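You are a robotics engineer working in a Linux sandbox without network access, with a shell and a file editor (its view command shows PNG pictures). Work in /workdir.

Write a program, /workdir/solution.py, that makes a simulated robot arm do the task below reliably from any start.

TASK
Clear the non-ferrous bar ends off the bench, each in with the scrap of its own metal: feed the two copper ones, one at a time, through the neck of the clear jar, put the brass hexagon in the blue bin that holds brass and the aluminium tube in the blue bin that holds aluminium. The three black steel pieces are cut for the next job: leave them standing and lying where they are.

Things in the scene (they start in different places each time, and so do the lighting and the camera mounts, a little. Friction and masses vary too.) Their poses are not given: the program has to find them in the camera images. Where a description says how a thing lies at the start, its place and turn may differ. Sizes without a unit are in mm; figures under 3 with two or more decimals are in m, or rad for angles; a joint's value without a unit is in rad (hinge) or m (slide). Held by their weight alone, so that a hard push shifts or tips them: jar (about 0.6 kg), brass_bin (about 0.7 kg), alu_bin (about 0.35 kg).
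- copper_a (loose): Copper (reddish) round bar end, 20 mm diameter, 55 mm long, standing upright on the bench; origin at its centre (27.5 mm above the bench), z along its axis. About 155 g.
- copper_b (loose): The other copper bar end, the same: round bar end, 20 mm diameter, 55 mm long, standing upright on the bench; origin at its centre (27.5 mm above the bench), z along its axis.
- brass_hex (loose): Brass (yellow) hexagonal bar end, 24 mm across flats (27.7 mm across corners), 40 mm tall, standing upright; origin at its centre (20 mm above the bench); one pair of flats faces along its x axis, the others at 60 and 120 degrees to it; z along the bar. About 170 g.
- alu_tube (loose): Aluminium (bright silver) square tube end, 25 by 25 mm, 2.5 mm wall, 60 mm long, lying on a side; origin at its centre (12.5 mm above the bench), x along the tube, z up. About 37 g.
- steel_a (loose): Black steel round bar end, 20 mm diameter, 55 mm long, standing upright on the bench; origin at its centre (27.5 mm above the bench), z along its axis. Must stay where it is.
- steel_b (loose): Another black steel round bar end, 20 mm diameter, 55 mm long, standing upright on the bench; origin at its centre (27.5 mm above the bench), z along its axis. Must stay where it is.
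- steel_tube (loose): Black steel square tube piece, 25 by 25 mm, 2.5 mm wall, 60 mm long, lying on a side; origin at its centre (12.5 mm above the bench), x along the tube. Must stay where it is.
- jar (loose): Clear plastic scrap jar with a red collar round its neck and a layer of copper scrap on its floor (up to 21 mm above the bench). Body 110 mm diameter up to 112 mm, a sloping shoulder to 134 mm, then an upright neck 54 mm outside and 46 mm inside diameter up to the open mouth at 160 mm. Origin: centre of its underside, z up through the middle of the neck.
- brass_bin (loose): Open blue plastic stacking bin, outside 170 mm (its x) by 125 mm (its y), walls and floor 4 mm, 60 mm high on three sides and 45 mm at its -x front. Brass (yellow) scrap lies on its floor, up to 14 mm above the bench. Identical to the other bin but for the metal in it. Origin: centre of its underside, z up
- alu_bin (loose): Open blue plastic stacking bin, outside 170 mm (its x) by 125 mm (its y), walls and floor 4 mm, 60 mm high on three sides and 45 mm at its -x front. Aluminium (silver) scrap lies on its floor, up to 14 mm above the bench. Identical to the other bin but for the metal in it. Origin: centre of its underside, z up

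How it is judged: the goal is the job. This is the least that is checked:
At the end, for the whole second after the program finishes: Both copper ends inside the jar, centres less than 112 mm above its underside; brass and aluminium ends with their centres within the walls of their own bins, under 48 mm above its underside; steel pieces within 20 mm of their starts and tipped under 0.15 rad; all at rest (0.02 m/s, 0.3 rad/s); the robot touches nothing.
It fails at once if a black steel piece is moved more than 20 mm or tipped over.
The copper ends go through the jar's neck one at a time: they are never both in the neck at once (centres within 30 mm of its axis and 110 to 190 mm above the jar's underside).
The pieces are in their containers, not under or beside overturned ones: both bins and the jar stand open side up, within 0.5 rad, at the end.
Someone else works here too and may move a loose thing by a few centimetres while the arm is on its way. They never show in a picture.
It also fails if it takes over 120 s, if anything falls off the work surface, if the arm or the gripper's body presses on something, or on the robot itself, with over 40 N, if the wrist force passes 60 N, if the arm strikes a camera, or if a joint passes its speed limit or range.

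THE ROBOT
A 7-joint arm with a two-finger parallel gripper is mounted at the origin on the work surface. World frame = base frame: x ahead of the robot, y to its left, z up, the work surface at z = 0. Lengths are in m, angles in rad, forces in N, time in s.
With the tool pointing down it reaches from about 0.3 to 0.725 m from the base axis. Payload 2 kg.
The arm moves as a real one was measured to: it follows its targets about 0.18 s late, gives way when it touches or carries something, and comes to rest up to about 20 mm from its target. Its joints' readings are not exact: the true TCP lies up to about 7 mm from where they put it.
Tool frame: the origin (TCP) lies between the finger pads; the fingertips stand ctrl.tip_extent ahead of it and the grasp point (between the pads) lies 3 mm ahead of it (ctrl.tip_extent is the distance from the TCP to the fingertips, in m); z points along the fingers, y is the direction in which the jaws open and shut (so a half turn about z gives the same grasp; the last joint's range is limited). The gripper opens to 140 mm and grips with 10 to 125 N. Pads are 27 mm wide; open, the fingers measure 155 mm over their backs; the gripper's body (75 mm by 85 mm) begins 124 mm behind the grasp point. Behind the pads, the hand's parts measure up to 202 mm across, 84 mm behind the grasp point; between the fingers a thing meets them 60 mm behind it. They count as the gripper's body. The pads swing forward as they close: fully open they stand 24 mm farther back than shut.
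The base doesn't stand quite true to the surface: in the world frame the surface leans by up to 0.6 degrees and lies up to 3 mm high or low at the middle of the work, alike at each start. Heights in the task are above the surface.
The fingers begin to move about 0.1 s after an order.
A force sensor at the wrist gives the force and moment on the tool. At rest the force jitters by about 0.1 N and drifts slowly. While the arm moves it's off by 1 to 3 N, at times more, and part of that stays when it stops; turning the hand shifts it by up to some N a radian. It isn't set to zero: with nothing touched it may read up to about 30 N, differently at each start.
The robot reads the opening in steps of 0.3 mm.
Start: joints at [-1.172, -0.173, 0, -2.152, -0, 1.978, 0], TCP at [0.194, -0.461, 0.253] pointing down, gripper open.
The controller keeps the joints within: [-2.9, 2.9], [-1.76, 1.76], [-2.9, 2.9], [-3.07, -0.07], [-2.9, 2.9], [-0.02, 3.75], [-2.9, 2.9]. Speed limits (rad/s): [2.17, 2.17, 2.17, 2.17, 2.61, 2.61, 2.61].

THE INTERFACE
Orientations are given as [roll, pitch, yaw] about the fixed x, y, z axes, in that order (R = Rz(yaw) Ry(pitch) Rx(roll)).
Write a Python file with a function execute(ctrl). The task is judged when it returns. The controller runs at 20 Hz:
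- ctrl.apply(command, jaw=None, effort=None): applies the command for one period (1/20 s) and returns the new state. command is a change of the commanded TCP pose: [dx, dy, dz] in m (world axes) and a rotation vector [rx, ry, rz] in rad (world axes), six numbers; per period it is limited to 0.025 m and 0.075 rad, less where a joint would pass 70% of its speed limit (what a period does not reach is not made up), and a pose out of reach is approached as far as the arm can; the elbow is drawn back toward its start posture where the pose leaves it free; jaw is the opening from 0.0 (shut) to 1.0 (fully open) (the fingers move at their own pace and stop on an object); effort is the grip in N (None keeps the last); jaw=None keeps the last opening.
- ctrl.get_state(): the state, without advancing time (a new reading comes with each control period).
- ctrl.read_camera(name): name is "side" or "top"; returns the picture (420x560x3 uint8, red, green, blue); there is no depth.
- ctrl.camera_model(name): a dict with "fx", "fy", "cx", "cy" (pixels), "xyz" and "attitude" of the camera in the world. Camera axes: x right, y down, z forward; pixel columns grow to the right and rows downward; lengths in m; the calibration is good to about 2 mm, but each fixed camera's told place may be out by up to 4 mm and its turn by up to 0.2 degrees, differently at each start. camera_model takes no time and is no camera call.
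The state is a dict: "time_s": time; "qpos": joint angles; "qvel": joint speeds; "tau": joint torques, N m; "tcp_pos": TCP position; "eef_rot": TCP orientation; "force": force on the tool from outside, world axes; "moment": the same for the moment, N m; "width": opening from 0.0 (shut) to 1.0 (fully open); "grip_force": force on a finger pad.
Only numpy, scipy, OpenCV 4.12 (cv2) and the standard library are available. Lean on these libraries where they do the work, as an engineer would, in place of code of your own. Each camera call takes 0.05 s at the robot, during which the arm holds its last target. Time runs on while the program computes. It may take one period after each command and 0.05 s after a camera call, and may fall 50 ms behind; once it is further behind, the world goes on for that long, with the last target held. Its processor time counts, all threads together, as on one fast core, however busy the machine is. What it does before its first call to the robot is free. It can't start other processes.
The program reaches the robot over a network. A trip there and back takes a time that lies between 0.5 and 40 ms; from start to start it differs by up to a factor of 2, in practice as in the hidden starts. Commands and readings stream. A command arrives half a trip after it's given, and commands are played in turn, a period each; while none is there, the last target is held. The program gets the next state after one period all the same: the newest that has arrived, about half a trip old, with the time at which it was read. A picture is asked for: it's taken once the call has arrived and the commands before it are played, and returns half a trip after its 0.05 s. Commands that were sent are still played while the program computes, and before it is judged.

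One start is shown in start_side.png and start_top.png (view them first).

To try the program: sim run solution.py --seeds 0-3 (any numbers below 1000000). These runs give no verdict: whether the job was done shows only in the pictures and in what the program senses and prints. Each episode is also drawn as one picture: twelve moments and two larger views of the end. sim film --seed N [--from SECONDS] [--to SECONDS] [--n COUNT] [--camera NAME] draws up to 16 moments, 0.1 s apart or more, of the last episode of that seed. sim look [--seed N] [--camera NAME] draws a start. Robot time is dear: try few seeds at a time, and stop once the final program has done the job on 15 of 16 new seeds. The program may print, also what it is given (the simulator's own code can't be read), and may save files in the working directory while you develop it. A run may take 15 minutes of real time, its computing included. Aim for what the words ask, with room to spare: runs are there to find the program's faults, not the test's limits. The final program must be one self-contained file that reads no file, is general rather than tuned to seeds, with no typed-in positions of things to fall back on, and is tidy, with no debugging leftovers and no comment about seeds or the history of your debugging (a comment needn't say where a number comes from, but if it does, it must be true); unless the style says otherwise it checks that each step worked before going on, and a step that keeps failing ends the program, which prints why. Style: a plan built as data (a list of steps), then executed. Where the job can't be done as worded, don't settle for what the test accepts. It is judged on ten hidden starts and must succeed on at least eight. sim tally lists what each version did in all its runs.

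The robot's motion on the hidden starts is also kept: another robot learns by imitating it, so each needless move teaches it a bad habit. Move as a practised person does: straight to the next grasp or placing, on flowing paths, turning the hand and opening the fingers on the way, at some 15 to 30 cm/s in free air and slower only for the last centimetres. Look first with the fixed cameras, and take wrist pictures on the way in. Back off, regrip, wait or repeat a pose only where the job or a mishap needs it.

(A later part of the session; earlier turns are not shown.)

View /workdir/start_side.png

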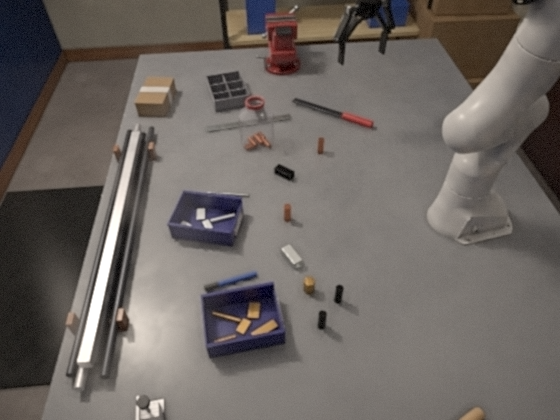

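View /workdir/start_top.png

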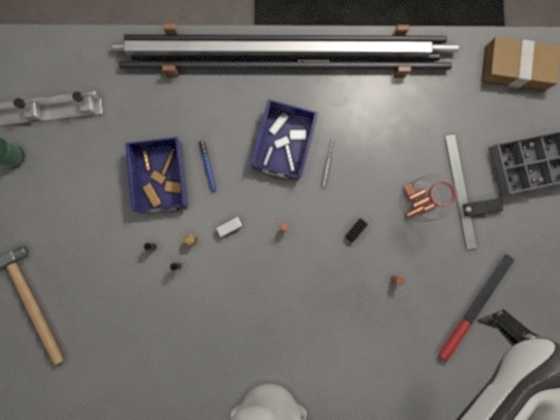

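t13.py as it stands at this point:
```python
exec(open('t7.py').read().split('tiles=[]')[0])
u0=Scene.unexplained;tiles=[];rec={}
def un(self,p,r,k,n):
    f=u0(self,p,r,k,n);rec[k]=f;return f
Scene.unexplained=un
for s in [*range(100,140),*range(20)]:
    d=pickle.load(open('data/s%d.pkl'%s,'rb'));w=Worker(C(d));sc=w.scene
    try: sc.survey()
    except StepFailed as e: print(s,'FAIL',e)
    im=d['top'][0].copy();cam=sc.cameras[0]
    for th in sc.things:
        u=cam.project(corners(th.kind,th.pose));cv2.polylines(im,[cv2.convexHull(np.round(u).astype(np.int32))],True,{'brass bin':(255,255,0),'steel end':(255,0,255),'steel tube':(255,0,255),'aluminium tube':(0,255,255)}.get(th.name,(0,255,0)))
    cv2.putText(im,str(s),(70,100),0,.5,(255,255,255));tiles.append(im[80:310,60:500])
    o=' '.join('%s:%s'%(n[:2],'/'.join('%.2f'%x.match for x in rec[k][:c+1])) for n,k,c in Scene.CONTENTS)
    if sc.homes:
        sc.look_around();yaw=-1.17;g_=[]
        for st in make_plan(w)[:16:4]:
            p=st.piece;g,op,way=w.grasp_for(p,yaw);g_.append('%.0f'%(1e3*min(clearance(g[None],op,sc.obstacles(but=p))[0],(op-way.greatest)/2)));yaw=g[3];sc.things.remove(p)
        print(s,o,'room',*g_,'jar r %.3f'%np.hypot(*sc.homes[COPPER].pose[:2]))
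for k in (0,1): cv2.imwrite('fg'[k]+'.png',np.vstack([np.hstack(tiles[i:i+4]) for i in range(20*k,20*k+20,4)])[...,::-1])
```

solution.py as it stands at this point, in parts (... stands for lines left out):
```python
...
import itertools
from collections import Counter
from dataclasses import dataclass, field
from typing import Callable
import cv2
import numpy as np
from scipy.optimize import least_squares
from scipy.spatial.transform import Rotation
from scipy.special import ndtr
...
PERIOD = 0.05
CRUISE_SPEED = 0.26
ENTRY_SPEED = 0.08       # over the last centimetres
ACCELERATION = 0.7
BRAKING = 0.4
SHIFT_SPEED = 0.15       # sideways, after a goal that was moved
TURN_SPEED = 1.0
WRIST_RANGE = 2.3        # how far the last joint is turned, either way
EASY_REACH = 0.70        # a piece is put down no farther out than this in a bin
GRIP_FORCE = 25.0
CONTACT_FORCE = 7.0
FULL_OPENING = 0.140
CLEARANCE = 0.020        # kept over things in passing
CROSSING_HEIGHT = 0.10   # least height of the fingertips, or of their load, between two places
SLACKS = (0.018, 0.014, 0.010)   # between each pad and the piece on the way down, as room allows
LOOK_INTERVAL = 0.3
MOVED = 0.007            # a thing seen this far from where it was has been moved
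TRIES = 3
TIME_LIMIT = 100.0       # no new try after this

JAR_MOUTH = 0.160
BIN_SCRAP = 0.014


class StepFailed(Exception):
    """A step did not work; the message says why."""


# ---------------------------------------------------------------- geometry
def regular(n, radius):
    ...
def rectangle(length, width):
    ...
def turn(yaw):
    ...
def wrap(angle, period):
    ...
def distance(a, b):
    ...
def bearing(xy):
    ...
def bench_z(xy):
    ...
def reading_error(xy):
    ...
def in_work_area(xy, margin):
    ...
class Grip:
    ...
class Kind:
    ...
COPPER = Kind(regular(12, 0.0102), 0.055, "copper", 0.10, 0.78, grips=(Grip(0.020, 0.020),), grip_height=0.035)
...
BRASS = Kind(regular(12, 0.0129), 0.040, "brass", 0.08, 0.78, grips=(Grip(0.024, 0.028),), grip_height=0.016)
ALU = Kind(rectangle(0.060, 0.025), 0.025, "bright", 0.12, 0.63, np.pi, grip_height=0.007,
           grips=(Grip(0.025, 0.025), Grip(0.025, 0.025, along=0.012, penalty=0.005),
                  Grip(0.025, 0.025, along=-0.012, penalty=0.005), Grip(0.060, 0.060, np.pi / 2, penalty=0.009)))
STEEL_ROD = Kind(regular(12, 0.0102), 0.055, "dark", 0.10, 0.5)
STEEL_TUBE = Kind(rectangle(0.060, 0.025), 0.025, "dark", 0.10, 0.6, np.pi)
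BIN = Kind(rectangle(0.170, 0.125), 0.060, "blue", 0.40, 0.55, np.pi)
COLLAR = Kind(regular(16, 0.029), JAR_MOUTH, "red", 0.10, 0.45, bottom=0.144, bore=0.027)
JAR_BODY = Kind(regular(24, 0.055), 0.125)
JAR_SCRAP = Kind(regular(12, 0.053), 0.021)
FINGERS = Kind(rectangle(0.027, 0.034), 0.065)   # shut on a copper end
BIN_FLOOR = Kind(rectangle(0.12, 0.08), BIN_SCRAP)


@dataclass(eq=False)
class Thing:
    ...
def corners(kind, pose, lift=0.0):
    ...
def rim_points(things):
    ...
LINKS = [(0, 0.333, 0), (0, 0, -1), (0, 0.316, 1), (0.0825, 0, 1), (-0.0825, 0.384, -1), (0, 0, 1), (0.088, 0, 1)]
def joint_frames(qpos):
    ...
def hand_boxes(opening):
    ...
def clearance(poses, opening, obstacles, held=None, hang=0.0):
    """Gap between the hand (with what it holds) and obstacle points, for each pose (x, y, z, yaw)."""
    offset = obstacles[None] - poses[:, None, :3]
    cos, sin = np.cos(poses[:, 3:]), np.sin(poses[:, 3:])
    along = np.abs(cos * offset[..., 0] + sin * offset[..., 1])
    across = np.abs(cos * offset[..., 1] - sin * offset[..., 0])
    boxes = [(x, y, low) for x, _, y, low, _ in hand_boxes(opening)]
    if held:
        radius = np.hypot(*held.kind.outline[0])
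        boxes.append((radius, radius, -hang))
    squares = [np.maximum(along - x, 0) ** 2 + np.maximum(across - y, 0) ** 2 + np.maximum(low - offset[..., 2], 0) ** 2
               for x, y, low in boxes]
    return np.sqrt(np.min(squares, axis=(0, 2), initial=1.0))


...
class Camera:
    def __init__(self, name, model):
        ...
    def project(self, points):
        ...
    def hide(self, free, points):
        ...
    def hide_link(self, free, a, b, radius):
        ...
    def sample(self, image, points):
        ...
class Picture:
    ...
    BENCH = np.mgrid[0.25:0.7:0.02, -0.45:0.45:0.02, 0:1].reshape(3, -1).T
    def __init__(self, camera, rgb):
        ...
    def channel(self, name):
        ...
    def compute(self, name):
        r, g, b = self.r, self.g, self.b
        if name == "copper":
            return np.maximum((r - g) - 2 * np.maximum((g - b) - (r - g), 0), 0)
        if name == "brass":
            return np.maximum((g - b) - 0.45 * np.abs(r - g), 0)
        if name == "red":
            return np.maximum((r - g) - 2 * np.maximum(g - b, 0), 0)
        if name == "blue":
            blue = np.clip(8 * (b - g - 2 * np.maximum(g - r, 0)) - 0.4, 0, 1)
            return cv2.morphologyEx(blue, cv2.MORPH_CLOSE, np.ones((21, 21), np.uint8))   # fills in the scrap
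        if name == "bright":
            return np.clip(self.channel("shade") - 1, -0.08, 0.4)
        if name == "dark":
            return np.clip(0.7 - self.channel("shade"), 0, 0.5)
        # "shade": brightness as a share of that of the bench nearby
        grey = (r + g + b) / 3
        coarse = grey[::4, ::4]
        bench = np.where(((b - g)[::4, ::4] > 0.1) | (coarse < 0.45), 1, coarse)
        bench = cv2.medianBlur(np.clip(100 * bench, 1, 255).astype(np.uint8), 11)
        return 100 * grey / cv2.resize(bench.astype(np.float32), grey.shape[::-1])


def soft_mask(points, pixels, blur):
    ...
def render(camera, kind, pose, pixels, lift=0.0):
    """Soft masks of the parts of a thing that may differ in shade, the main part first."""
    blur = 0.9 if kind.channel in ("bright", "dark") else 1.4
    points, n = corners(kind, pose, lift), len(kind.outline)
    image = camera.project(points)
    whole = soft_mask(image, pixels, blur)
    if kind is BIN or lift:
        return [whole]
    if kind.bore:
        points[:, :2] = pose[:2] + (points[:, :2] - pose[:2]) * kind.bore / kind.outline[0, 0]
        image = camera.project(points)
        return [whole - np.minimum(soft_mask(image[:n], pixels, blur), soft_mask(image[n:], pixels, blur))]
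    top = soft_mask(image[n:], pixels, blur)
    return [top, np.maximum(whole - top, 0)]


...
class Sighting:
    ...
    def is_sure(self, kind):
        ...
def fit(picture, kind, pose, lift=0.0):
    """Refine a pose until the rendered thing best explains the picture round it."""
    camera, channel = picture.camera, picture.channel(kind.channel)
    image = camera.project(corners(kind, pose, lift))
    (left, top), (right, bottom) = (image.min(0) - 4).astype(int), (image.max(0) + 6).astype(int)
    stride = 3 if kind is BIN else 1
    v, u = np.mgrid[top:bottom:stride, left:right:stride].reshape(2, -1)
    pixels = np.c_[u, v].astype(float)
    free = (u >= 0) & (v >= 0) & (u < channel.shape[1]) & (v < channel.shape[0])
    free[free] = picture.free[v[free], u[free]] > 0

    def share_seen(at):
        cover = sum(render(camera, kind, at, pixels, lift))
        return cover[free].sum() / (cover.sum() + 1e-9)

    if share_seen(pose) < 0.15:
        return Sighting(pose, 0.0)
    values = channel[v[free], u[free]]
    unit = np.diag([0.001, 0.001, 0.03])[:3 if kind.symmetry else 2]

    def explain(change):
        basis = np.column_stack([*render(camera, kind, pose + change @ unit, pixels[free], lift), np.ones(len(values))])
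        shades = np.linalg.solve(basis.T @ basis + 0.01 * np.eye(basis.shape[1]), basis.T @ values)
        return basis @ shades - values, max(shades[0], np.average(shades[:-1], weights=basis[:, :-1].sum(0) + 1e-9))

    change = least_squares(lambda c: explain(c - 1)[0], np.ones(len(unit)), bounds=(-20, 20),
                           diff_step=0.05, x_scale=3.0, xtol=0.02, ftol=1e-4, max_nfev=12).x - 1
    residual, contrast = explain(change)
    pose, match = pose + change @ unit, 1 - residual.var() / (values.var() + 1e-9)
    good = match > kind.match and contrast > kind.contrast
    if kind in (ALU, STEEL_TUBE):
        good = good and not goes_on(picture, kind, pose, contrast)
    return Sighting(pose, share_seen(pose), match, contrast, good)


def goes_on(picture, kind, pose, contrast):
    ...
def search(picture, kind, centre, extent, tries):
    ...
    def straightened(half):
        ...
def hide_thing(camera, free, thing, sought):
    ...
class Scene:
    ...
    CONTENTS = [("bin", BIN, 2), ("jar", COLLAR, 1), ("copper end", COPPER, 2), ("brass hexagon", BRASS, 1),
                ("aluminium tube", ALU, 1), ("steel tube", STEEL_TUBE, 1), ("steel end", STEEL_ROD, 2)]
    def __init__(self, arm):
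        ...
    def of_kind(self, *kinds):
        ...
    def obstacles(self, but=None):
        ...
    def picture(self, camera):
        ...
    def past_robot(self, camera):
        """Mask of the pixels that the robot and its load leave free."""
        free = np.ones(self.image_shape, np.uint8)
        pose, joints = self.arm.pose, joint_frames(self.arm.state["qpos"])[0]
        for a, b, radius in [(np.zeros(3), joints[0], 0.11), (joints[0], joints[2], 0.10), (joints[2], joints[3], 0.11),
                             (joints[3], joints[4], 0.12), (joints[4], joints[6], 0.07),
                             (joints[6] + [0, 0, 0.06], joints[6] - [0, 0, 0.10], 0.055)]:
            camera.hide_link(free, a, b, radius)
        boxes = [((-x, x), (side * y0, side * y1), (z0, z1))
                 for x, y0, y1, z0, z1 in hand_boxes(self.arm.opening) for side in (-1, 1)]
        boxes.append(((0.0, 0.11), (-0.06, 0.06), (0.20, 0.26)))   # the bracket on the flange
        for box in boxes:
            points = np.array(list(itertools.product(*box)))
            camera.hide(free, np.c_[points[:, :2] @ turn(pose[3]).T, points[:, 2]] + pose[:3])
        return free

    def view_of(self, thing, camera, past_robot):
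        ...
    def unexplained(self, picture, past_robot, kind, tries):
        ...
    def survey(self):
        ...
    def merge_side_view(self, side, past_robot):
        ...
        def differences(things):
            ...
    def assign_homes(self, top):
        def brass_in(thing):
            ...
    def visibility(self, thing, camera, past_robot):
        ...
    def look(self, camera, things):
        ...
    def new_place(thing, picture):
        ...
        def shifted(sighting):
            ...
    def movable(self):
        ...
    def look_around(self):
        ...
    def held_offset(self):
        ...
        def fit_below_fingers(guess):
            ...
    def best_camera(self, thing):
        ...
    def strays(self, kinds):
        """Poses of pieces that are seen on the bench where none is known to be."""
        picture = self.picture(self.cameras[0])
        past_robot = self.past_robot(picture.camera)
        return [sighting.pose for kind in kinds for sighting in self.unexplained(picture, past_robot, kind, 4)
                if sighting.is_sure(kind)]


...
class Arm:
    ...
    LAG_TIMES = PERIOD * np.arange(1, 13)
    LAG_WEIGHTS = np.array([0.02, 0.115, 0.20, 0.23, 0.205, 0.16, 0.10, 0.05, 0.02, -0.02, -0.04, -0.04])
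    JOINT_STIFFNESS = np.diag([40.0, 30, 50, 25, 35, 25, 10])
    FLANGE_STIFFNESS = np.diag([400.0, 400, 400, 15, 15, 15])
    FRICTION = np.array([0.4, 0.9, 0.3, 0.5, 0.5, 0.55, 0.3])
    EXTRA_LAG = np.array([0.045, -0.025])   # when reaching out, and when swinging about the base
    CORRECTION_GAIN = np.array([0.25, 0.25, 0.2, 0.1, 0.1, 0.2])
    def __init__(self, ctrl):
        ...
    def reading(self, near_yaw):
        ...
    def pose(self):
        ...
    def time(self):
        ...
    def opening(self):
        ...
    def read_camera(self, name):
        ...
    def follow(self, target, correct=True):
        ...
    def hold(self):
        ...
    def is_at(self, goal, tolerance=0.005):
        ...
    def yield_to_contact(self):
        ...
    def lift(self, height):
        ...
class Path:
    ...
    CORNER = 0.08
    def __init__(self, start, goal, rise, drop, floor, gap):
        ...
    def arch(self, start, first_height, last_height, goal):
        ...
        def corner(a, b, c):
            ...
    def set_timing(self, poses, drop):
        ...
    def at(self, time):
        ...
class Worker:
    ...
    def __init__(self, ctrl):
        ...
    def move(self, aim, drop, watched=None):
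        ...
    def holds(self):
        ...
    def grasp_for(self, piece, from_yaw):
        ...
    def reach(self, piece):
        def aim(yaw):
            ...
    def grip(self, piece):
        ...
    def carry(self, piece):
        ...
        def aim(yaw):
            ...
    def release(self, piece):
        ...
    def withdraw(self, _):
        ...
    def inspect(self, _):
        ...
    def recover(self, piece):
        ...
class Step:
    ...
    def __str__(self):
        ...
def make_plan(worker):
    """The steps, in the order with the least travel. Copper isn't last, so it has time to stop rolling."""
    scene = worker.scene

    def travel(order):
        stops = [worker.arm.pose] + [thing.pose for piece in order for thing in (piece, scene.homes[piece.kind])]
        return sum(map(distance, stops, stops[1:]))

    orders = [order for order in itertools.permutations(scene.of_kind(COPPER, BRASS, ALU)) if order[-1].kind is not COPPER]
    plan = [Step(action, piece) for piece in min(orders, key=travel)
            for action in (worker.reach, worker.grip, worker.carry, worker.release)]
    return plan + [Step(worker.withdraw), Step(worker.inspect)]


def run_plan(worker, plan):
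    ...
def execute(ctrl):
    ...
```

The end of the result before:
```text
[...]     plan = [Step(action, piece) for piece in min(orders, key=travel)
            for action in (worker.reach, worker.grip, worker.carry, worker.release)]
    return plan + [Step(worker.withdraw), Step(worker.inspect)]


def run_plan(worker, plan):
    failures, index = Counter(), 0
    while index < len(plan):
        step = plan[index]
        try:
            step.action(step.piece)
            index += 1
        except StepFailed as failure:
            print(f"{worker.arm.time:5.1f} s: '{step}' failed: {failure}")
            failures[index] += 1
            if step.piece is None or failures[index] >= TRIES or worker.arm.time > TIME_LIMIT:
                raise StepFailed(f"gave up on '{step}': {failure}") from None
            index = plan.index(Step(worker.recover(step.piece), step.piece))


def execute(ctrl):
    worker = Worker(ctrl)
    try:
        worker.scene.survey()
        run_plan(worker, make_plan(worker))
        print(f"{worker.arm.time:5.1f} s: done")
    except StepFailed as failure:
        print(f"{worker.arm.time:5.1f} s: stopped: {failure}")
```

```bash
cd /workdir; python3 - <<'E'
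s=open('solution.py').read()
def rep(a,b):
    global s
    assert s.count(a)==1,a
    s=s.replace(a,b)
rep("8 * (b - g - 2 * np.maximum(g - r, 0))","8 * (b - g - 4 * np.maximum(g - r, 0))")
rep("    if kind is BIN or lift:\n","    if kind is BIN or lift:   # of a lifted piece only the side shows\n")
rep("    change = least_squares(","    # The search starts from ones, since diff_step is relative.\n    change = least_squares(")
rep("if sighting.is_sure(kind)]","if sighting.is_sure(kind) and distance(sighting.pose, self.homes[COPPER].pose) > JAR_RADIUS]")
rep("JAR_MOUTH = 0.160\n","JAR_MOUTH = 0.160\nJAR_RADIUS = 0.055\n")
rep("regular(24, 0.055)","regular(24, JAR_RADIUS)")
rep('''    orders = [order for order in itertools.permutations(scene.of_kind(COPPER, BRASS, ALU)) if order[-1].kind is not COPPER]
''','''    pieces = scene.of_kind(COPPER, BRASS, ALU)
    orders = [order for order in itertools.permutations(pieces) if order[-1].kind is not COPPER]
''')
rep('''    squares = [np.maximum(along - x, 0) ** 2 + np.maximum(across - y, 0) ** 2 + np.maximum(low - offset[..., 2], 0) ** 2
               for x, y, low in boxes]''','''    squares = [sum(np.maximum(gap, 0) ** 2 for gap in (along - x, across - y, low - offset[..., 2]))
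               for x, y, low in boxes]''')
rep('''        for a, b, radius in [(np.zeros(3), joints[0], 0.11), (joints[0], joints[2], 0.10), (joints[2], joints[3], 0.11),
                             (joints[3], joints[4], 0.12), (joints[4], joints[6], 0.07),
                             (joints[6] + [0, 0, 0.06], joints[6] - [0, 0, 0.10], 0.055)]:
''','''        links = [(np.zeros(3), joints[0], 0.11), (joints[0], joints[2], 0.10), (joints[2], joints[3], 0.11),
                 (joints[3], joints[4], 0.12), (joints[4], joints[6], 0.07),
                 (joints[6] + [0, 0, 0.06], joints[6] - [0, 0, 0.10], 0.055)]
        for a, b, radius in links:
''')
open('solution.py','w').write(s)
E
awk 'length>120{print FILENAME":"NR": "length}' solution.py; sed -n 345,668p solution.py; python3 t13.py | grep -c room;  python3 t13.py | grep -e FAIL -e moved
```

```text
    for direction in (-1, 1):
        xy = pose[:2] + np.outer(direction * np.linspace(0.04, 0.13, 12), turn(pose[2])[:, 0])
        line = np.c_[xy, np.full(len(xy), bench_z(pose) + kind.top)]
        values, free = (picture.camera.sample(image, line) for image in (picture.channel(kind.channel), picture.free))
        if np.mean(values * free > 0.5 * contrast) > 0.4:
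            return True
    return False


def search(picture, kind, centre, extent, tries):
    """Good sightings within centre +- extent, best first, by template matching in the plane of the top."""
    cell = 0.007 if kind is BIN else 0.003

    def straightened(half):
        i, j = np.mgrid[-half[0]:half[0] + 1, -half[1]:half[1] + 1]
        grid = np.stack([centre[0] + i * cell, centre[1] + j * cell, np.full(i.shape, bench_z(centre) + kind.top)], -1)
        return picture.camera.project(grid).astype(np.float32)

    half = np.full(2, int((np.hypot(*kind.outline[0]) + 0.015) / cell))
    steps = np.ceil(np.asarray(extent) / cell).astype(int)
    area = cv2.remap(picture.channel(kind.channel) * picture.free, straightened(steps + half), None, cv2.INTER_LINEAR)
    patch = straightened(half)
    yaws = np.linspace(0, kind.symmetry, 12, endpoint=False) if kind.symmetry else [0.0]
    scores = []
    for yaw in yaws:
        parts = render(picture.camera, kind, np.append(centre, yaw), patch.reshape(-1, 2))
        template = (parts[0] + 0.5 * sum(parts[1:])).reshape(patch.shape[:2]).astype(np.float32)
        contrast = cv2.matchTemplate(area, template, cv2.TM_CCOEFF) / (template.var() * template.size)
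        scores.append(cv2.matchTemplate(area, template, cv2.TM_CCOEFF_NORMED) * (contrast > 0.6 * kind.contrast))
    best, best_yaw = np.max(scores, 0), np.argmax(scores, 0)
    sightings = []
    while len(sightings) < tries and best.max() > 0.35:
        i, j = np.unravel_index(best.argmax(), best.shape)
        cv2.circle(best, (int(j), int(i)), int(half[0]), 0.0, -1)
        xy = centre + (np.array([i, j]) - steps) * cell
        if in_work_area(xy, 0.06 if kind in (BIN, COLLAR) else 0.0):
            sightings.append(fit(picture, kind, np.append(xy, yaws[best_yaw[i, j]])))
    return sorted((s for s in sightings if s.good and s.seen > 0.5), key=lambda s: -s.match)


def hide_thing(camera, free, thing, sought):
    """Leave a thing out while another kind is sought. The clear jar lets colours through, but not brightness."""
    parts = (thing.kind,)
    if thing.kind is COLLAR:
        parts += (JAR_BODY,) if sought is ALU else (JAR_SCRAP,)
    for part in parts:
        camera.hide(free, corners(part, thing.pose))


class Scene:
    """Where everything is, kept up to date from the fixed cameras."""
    CONTENTS = [("bin", BIN, 2), ("jar", COLLAR, 1), ("copper end", COPPER, 2), ("brass hexagon", BRASS, 1),
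                ("aluminium tube", ALU, 1), ("steel tube", STEEL_TUBE, 1), ("steel end", STEEL_ROD, 2)]

    def __init__(self, arm):
        self.arm = arm
        self.cameras = [Camera(name, arm.ctrl.camera_model(name)) for name in ("top", "side")]
        self.things = []     # all that stands on the bench
        self.held = None
        self.hang = 0.0      # how far the held piece reaches below the fingertips
        self.homes = {}      # the container for each kind of piece
        self.image_shape = None

    def of_kind(self, *kinds):
        return [thing for thing in self.things if thing.kind in kinds]

    def obstacles(self, but=None):
        return rim_points(thing for thing in self.things if thing is not but)

    def picture(self, camera):
        rgb = self.arm.read_camera(camera.name)
        self.image_shape = rgb.shape[:2]
        return Picture(camera, rgb)

    def past_robot(self, camera):
        """Mask of the pixels that the robot and its load leave free."""
        free = np.ones(self.image_shape, np.uint8)
        pose, joints = self.arm.pose, joint_frames(self.arm.state["qpos"])[0]
        links = [(np.zeros(3), joints[0], 0.11), (joints[0], joints[2], 0.10), (joints[2], joints[3], 0.11),
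                 (joints[3], joints[4], 0.12), (joints[4], joints[6], 0.07),
                 (joints[6] + [0, 0, 0.06], joints[6] - [0, 0, 0.10], 0.055)]
        for a, b, radius in links:
            camera.hide_link(free, a, b, radius)
        boxes = [((-x, x), (side * y0, side * y1), (z0, z1))
                 for x, y0, y1, z0, z1 in hand_boxes(self.arm.opening) for side in (-1, 1)]
        boxes.append(((0.0, 0.11), (-0.06, 0.06), (0.20, 0.26)))   # the bracket on the flange
        for box in boxes:
            points = np.array(list(itertools.product(*box)))
            camera.hide(free, np.c_[points[:, :2] @ turn(pose[3]).T, points[:, 2]] + pose[:3])
        return free

    def view_of(self, thing, camera, past_robot):
        """Mask that also leaves out what stands in front of a thing, or could be taken for it."""
        free = past_robot.copy()
        if self.held and thing is not self.held:
            pose = self.arm.pose
            lift = pose[2] - self.hang - bench_z(pose)
            camera.hide(free, corners(self.held.kind, pose[[0, 1, 3]], lift))
        for other in self.things:
            in_front = distance(other.pose, camera.xyz) < distance(thing.pose, camera.xyz)
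            alike = other.kind in (thing.kind, COLLAR) or (other.kind is BIN and thing.kind is not COLLAR)
            if other is not thing and (in_front or alike):
                hide_thing(camera, free, other, thing.kind)
        return free

    def unexplained(self, picture, past_robot, kind, tries):
        """Sightings of a kind anywhere on the bench, away from the things that are known."""
        picture.free = past_robot.copy()
        for thing in self.things:
            hide_thing(picture.camera, picture.free, thing, kind)
        return search(picture, kind, np.array([0.48, 0.0]), (0.30, 0.54), tries)

    def survey(self):
        """Find everything from above, and confirm it from the side."""
        top, side = (self.picture(camera) for camera in self.cameras)
        top_free, side_free = (self.past_robot(camera) for camera in self.cameras)
        for name, kind, count in self.CONTENTS:
            found = self.unexplained(top, top_free, kind, count + 4)
            if kind in (STEEL_ROD, STEEL_TUBE):   # shadows are paler, and lie flat
                found.sort(key=lambda above: -sum(s.match * s.contrast for s in (above, fit(side, kind, above.pose))))
            elif kind is ALU:
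                found.sort(key=lambda sighting: -sighting.match - 0.5 * sighting.contrast)
            if len(found) < count:
                raise StepFailed(f"found {len(found)} of {count}: {name}")
            self.things += [Thing(name, kind, sighting.pose) for sighting in found[:count]]
        self.merge_side_view(side, side_free)
        self.assign_homes(top)

    def merge_side_view(self, side, past_robot):
        """Both cameras' told places are a little out: meet in between, and note what the side one still differs by."""
        def differences(things):
            for thing in things:
                side.free = self.view_of(thing, side.camera, past_robot)
                sighting = fit(side, thing.kind, thing.pose)
                if sighting.is_sure(thing.kind) and sighting.seen > 0.85:
                    yield thing, sighting.pose[:2] - thing.pose[:2]

        sharp = [difference for _, difference in differences(self.of_kind(COPPER, BRASS, COLLAR))]
        common = np.median(sharp, axis=0) if sharp else np.zeros(2)
        side_weight = np.array([0.5, 0.3])   # the side camera judges y at a slant, so less well
        self.cameras[0].xyz[:2] += side_weight * common
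        self.cameras[1].xyz[:2] -= (1 - side_weight) * common
        for thing in self.things:
            thing.pose[:2] += side_weight * common
        for thing, difference in differences(self.movable()):
            thing.bias["side"] = difference

    def assign_homes(self, top):
        def brass_in(thing):
            outside = np.ones_like(top.free)
            top.camera.hide(outside, corners(BIN_FLOOR, thing.pose))
            return top.channel("brass")[outside == 0].mean()

        alu_bin, brass_bin = sorted(self.of_kind(BIN), key=brass_in)
        if brass_in(brass_bin) < 2 * brass_in(alu_bin):
            raise StepFailed("can't tell which bin holds the brass")
        alu_bin.name, brass_bin.name = "aluminium bin", "brass bin"
        self.homes = {COPPER: self.of_kind(COLLAR)[0], BRASS: brass_bin, ALU: alu_bin}

    def visibility(self, thing, camera, past_robot):
        return camera.sample(self.view_of(thing, camera, past_robot), corners(thing.kind, thing.pose)).mean()

    def look(self, camera, things):
        """Take a picture, follow any of these things that were moved, and say whether one was."""
        picture, moved = self.picture(camera), False
        past_robot = self.past_robot(camera)
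        for thing in things:
            picture.free = self.view_of(thing, camera, past_robot)
            pose = self.new_place(thing, picture)
            if pose is not None:
                print(f"{self.arm.time:5.1f} s: the {thing.name} was moved {1000 * distance(pose, thing.pose):.0f} mm")
                thing.pose, moved = pose, True
        return moved

    @staticmethod
    def new_place(thing, picture):
        """Where a thing is now, if the picture leaves no doubt that it was moved."""
        kind, name = thing.kind, picture.camera.name
        if kind is ALU and name == "side" and name not in thing.bias:
            return None   # from the side, in some lights, it is as grey as the bench
        bias = np.append(thing.bias.get(name, np.zeros(2)), 0)

        def shifted(sighting):
            sharp = sighting.seen > 0.85 and kind in (COPPER, BRASS, COLLAR)
            return distance(sighting.pose - bias, thing.pose) > MOVED * (1 if sharp else 1.5)

        here = fit(picture, kind, thing.pose + bias)
        if here.seen < 0.5 or (here.good and not shifted(here)):
            return None
        for sighting in search(picture, kind, thing.pose[:2], (0.07, 0.07), 2)[:1]:
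            if sighting.is_sure(kind) and sighting.match > here.match - 0.05 and shifted(sighting):
                return sighting.pose - bias
        return None

    def movable(self):
        return self.of_kind(COPPER, BRASS, ALU, COLLAR, BIN)

    def look_around(self):
        return any([self.look(camera, self.movable()) for camera in self.cameras])

    def held_offset(self):
        """How far the held copper end hangs from the fingertips, as the side camera sees it over the jar."""
        camera, jar = self.cameras[1], self.homes[COPPER]
        picture, pose = self.picture(camera), self.arm.pose
        lift = pose[2] - self.hang - bench_z(pose)

        def fit_below_fingers(guess):
            picture.free[:] = 1
            hide_thing(camera, picture.free, jar, COPPER)
            camera.hide(picture.free, corners(FINGERS, guess, lift + self.hang))
            return fit(picture, COPPER, guess, lift)

        guesses = pose[[0, 1, 3]] + list(itertools.product((-0.012, 0, 0.012), (-0.012, 0, 0.012), (0,)))
        best = max(map(fit_below_fingers, guesses), key=lambda sighting: sighting.good * sighting.match)
        best = fit_below_fingers(best.pose)
        return best.pose[:2] - jar.bias.get("side", 0) - pose[:2] if best.good else np.zeros(2)

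    def best_camera(self, thing):
        """The camera to watch a thing with, or None while it is hidden from both."""
        for camera in self.cameras:
            if self.visibility(thing, camera, self.past_robot(camera)) > (0.95 if camera.name == "top" else 0.4):
                return camera
        return None

    def strays(self, kinds):
        """Poses of pieces that are seen on the bench where none is known to be."""
        picture = self.picture(self.cameras[0])
        past_robot = self.past_robot(picture.camera)
        return [sighting.pose for kind in kinds for sighting in self.unexplained(picture, past_robot, kind, 4)
                if sighting.is_sure(kind) and distance(sighting.pose, self.homes[COPPER].pose) > JAR_RADIUS]


# ---------------------------------------------------------------- motion

class Arm:
    """Makes the fingertips, pointing down, follow poses (x, y, z, yaw).

    The command leads by as much as the joints' friction holds the hand back. What the reading
    then still differs by from a model of the arm's lag is taken off the command.
    """
    LAG_TIMES = PERIOD * np.arange(1, 13)
    LAG_WEIGHTS = np.array([0.02, 0.115, 0.20, 0.23, 0.205, 0.16, 0.10, 0.05, 0.02, -0.02, -0.04, -0.04])
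    JOINT_STIFFNESS = np.diag([40.0, 30, 50, 25, 35, 25, 10])
    FLANGE_STIFFNESS = np.diag([400.0, 400, 400, 15, 15, 15])
    FRICTION = np.array([0.4, 0.9, 0.3, 0.5, 0.5, 0.55, 0.3])
    EXTRA_LAG = np.array([0.045, -0.025])   # when reaching out, and when swinging about the base
    CORRECTION_GAIN = np.array([0.25, 0.25, 0.2, 0.1, 0.1, 0.2])

    def __init__(self, ctrl):
        self.ctrl = ctrl
        self.state = ctrl.get_state()
        self.command = self.reading(self.state["eef_rot"][2])
        self.target = self.pose
        self.times, self.history = [self.time], [self.command]
        self.offset = np.zeros(6)
        self.velocity = np.zeros(2)
        self.kept_up = 1.0           # share of the last step that fitted into a period
        self.sliding = np.zeros(7)   # the way each joint was last sent, from -1 to 1
        self.jaw = self.opening

    def reading(self, near_yaw):
        """Fingertip position, tilt about x and y, and yaw."""
        rot = Rotation.from_euler("xyz", self.state["eef_rot"]).as_matrix()
        yaw = near_yaw + wrap(np.arctan2(rot[1, 0], rot[0, 0]) - near_yaw, 2 * np.pi)
        tips = self.state["tcp_pos"] + self.ctrl.tip_extent * rot[:, 2]
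        return np.array([*(tips + reading_error(tips)), rot[1, 2], -rot[0, 2], yaw])

    @property
    def pose(self):
        return self.reading(self.command[5])[[0, 1, 2, 5]]

    @property
    def time(self):
        return self.state["time_s"]

    @property
    def opening(self):
        return self.state["width"] * FULL_OPENING

    def read_camera(self, name):
        rgb = self.ctrl.read_camera(name)
        self.state = self.ctrl.get_state()
        return rgb

    def follow(self, target, correct=True):
        """One control period toward a pose."""
        origins, axes = joint_frames(self.state["qpos"])
        at_tips, at_flange = (np.vstack([np.cross(axes, point - origins).T, axes.T])
                              for point in (self.pose[:3], origins[6] + 0.107 * axes[6]))
        inverse = np.linalg.pinv(at_tips)
        wanted = np.insert(target, 3, [0, 0]) - self.offset
        elbow_motion = (np.eye(7) - inverse @ at_tips) @ self.state["qvel"] * PERIOD
        self.sliding = np.clip(self.sliding + (inverse @ (wanted - self.history[-1]) + elbow_motion) / 0.004, -1, 1)
        stiffness = self.JOINT_STIFFNESS + at_flange.T @ self.FLANGE_STIFFNESS @ at_flange
        lead = at_tips @ np.linalg.solve(stiffness, self.FRICTION * self.sliding)
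        elapsed = PERIOD + self.time - self.times[-1]
        self.velocity += 0.4 * ((target - self.target)[:2] / elapsed - self.velocity)
        outward = turn(bearing(target))
        lead[:2] += outward @ (self.EXTRA_LAG * (self.velocity @ outward))

        # Stay within what a period can do, since the controller drops the rest.
        change = wanted + lead - self.command
        self.kept_up = 1 / max(1, np.linalg.norm(change[:3]) / 0.024, np.linalg.norm(change[3:]) / 0.07,
                               np.abs(inverse @ change).max() / 0.065)
        change *= self.kept_up
        old, new = (Rotation.from_rotvec([*c[3:5], 0]) * Rotation.from_rotvec([0, 0, c[5]])
                    for c in (self.command, self.command + change))
        rotation = new * old.inv()
        tool = np.array([0, 0, self.ctrl.tip_extent])
        self.state = self.ctrl.apply([*(change[:3] + rotation.apply(tool) - tool), *rotation.as_rotvec()],
                                     jaw=self.jaw / FULL_OPENING, effort=GRIP_FORCE)
        self.target, self.command = np.array(target), self.command + change
        self.times = self.times[-30:] + [self.time - PERIOD, self.time]
        self.history = self.history[-30:] + [self.history[-1], self.command - lead]
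        if correct:
            expected = [np.interp(self.time - self.LAG_TIMES, self.times, column) @ self.LAG_WEIGHTS
                        for column in np.transpose(self.history)]
            self.offset += self.CORRECTION_GAIN * (self.reading(self.command[5]) - expected - self.offset)

    def hold(self):
        self.follow(self.target, correct=False)

    def is_at(self, goal, tolerance=0.005):
        return distance(self.pose, goal) < tolerance and abs(self.pose[2] - goal[2]) < tolerance
60
```

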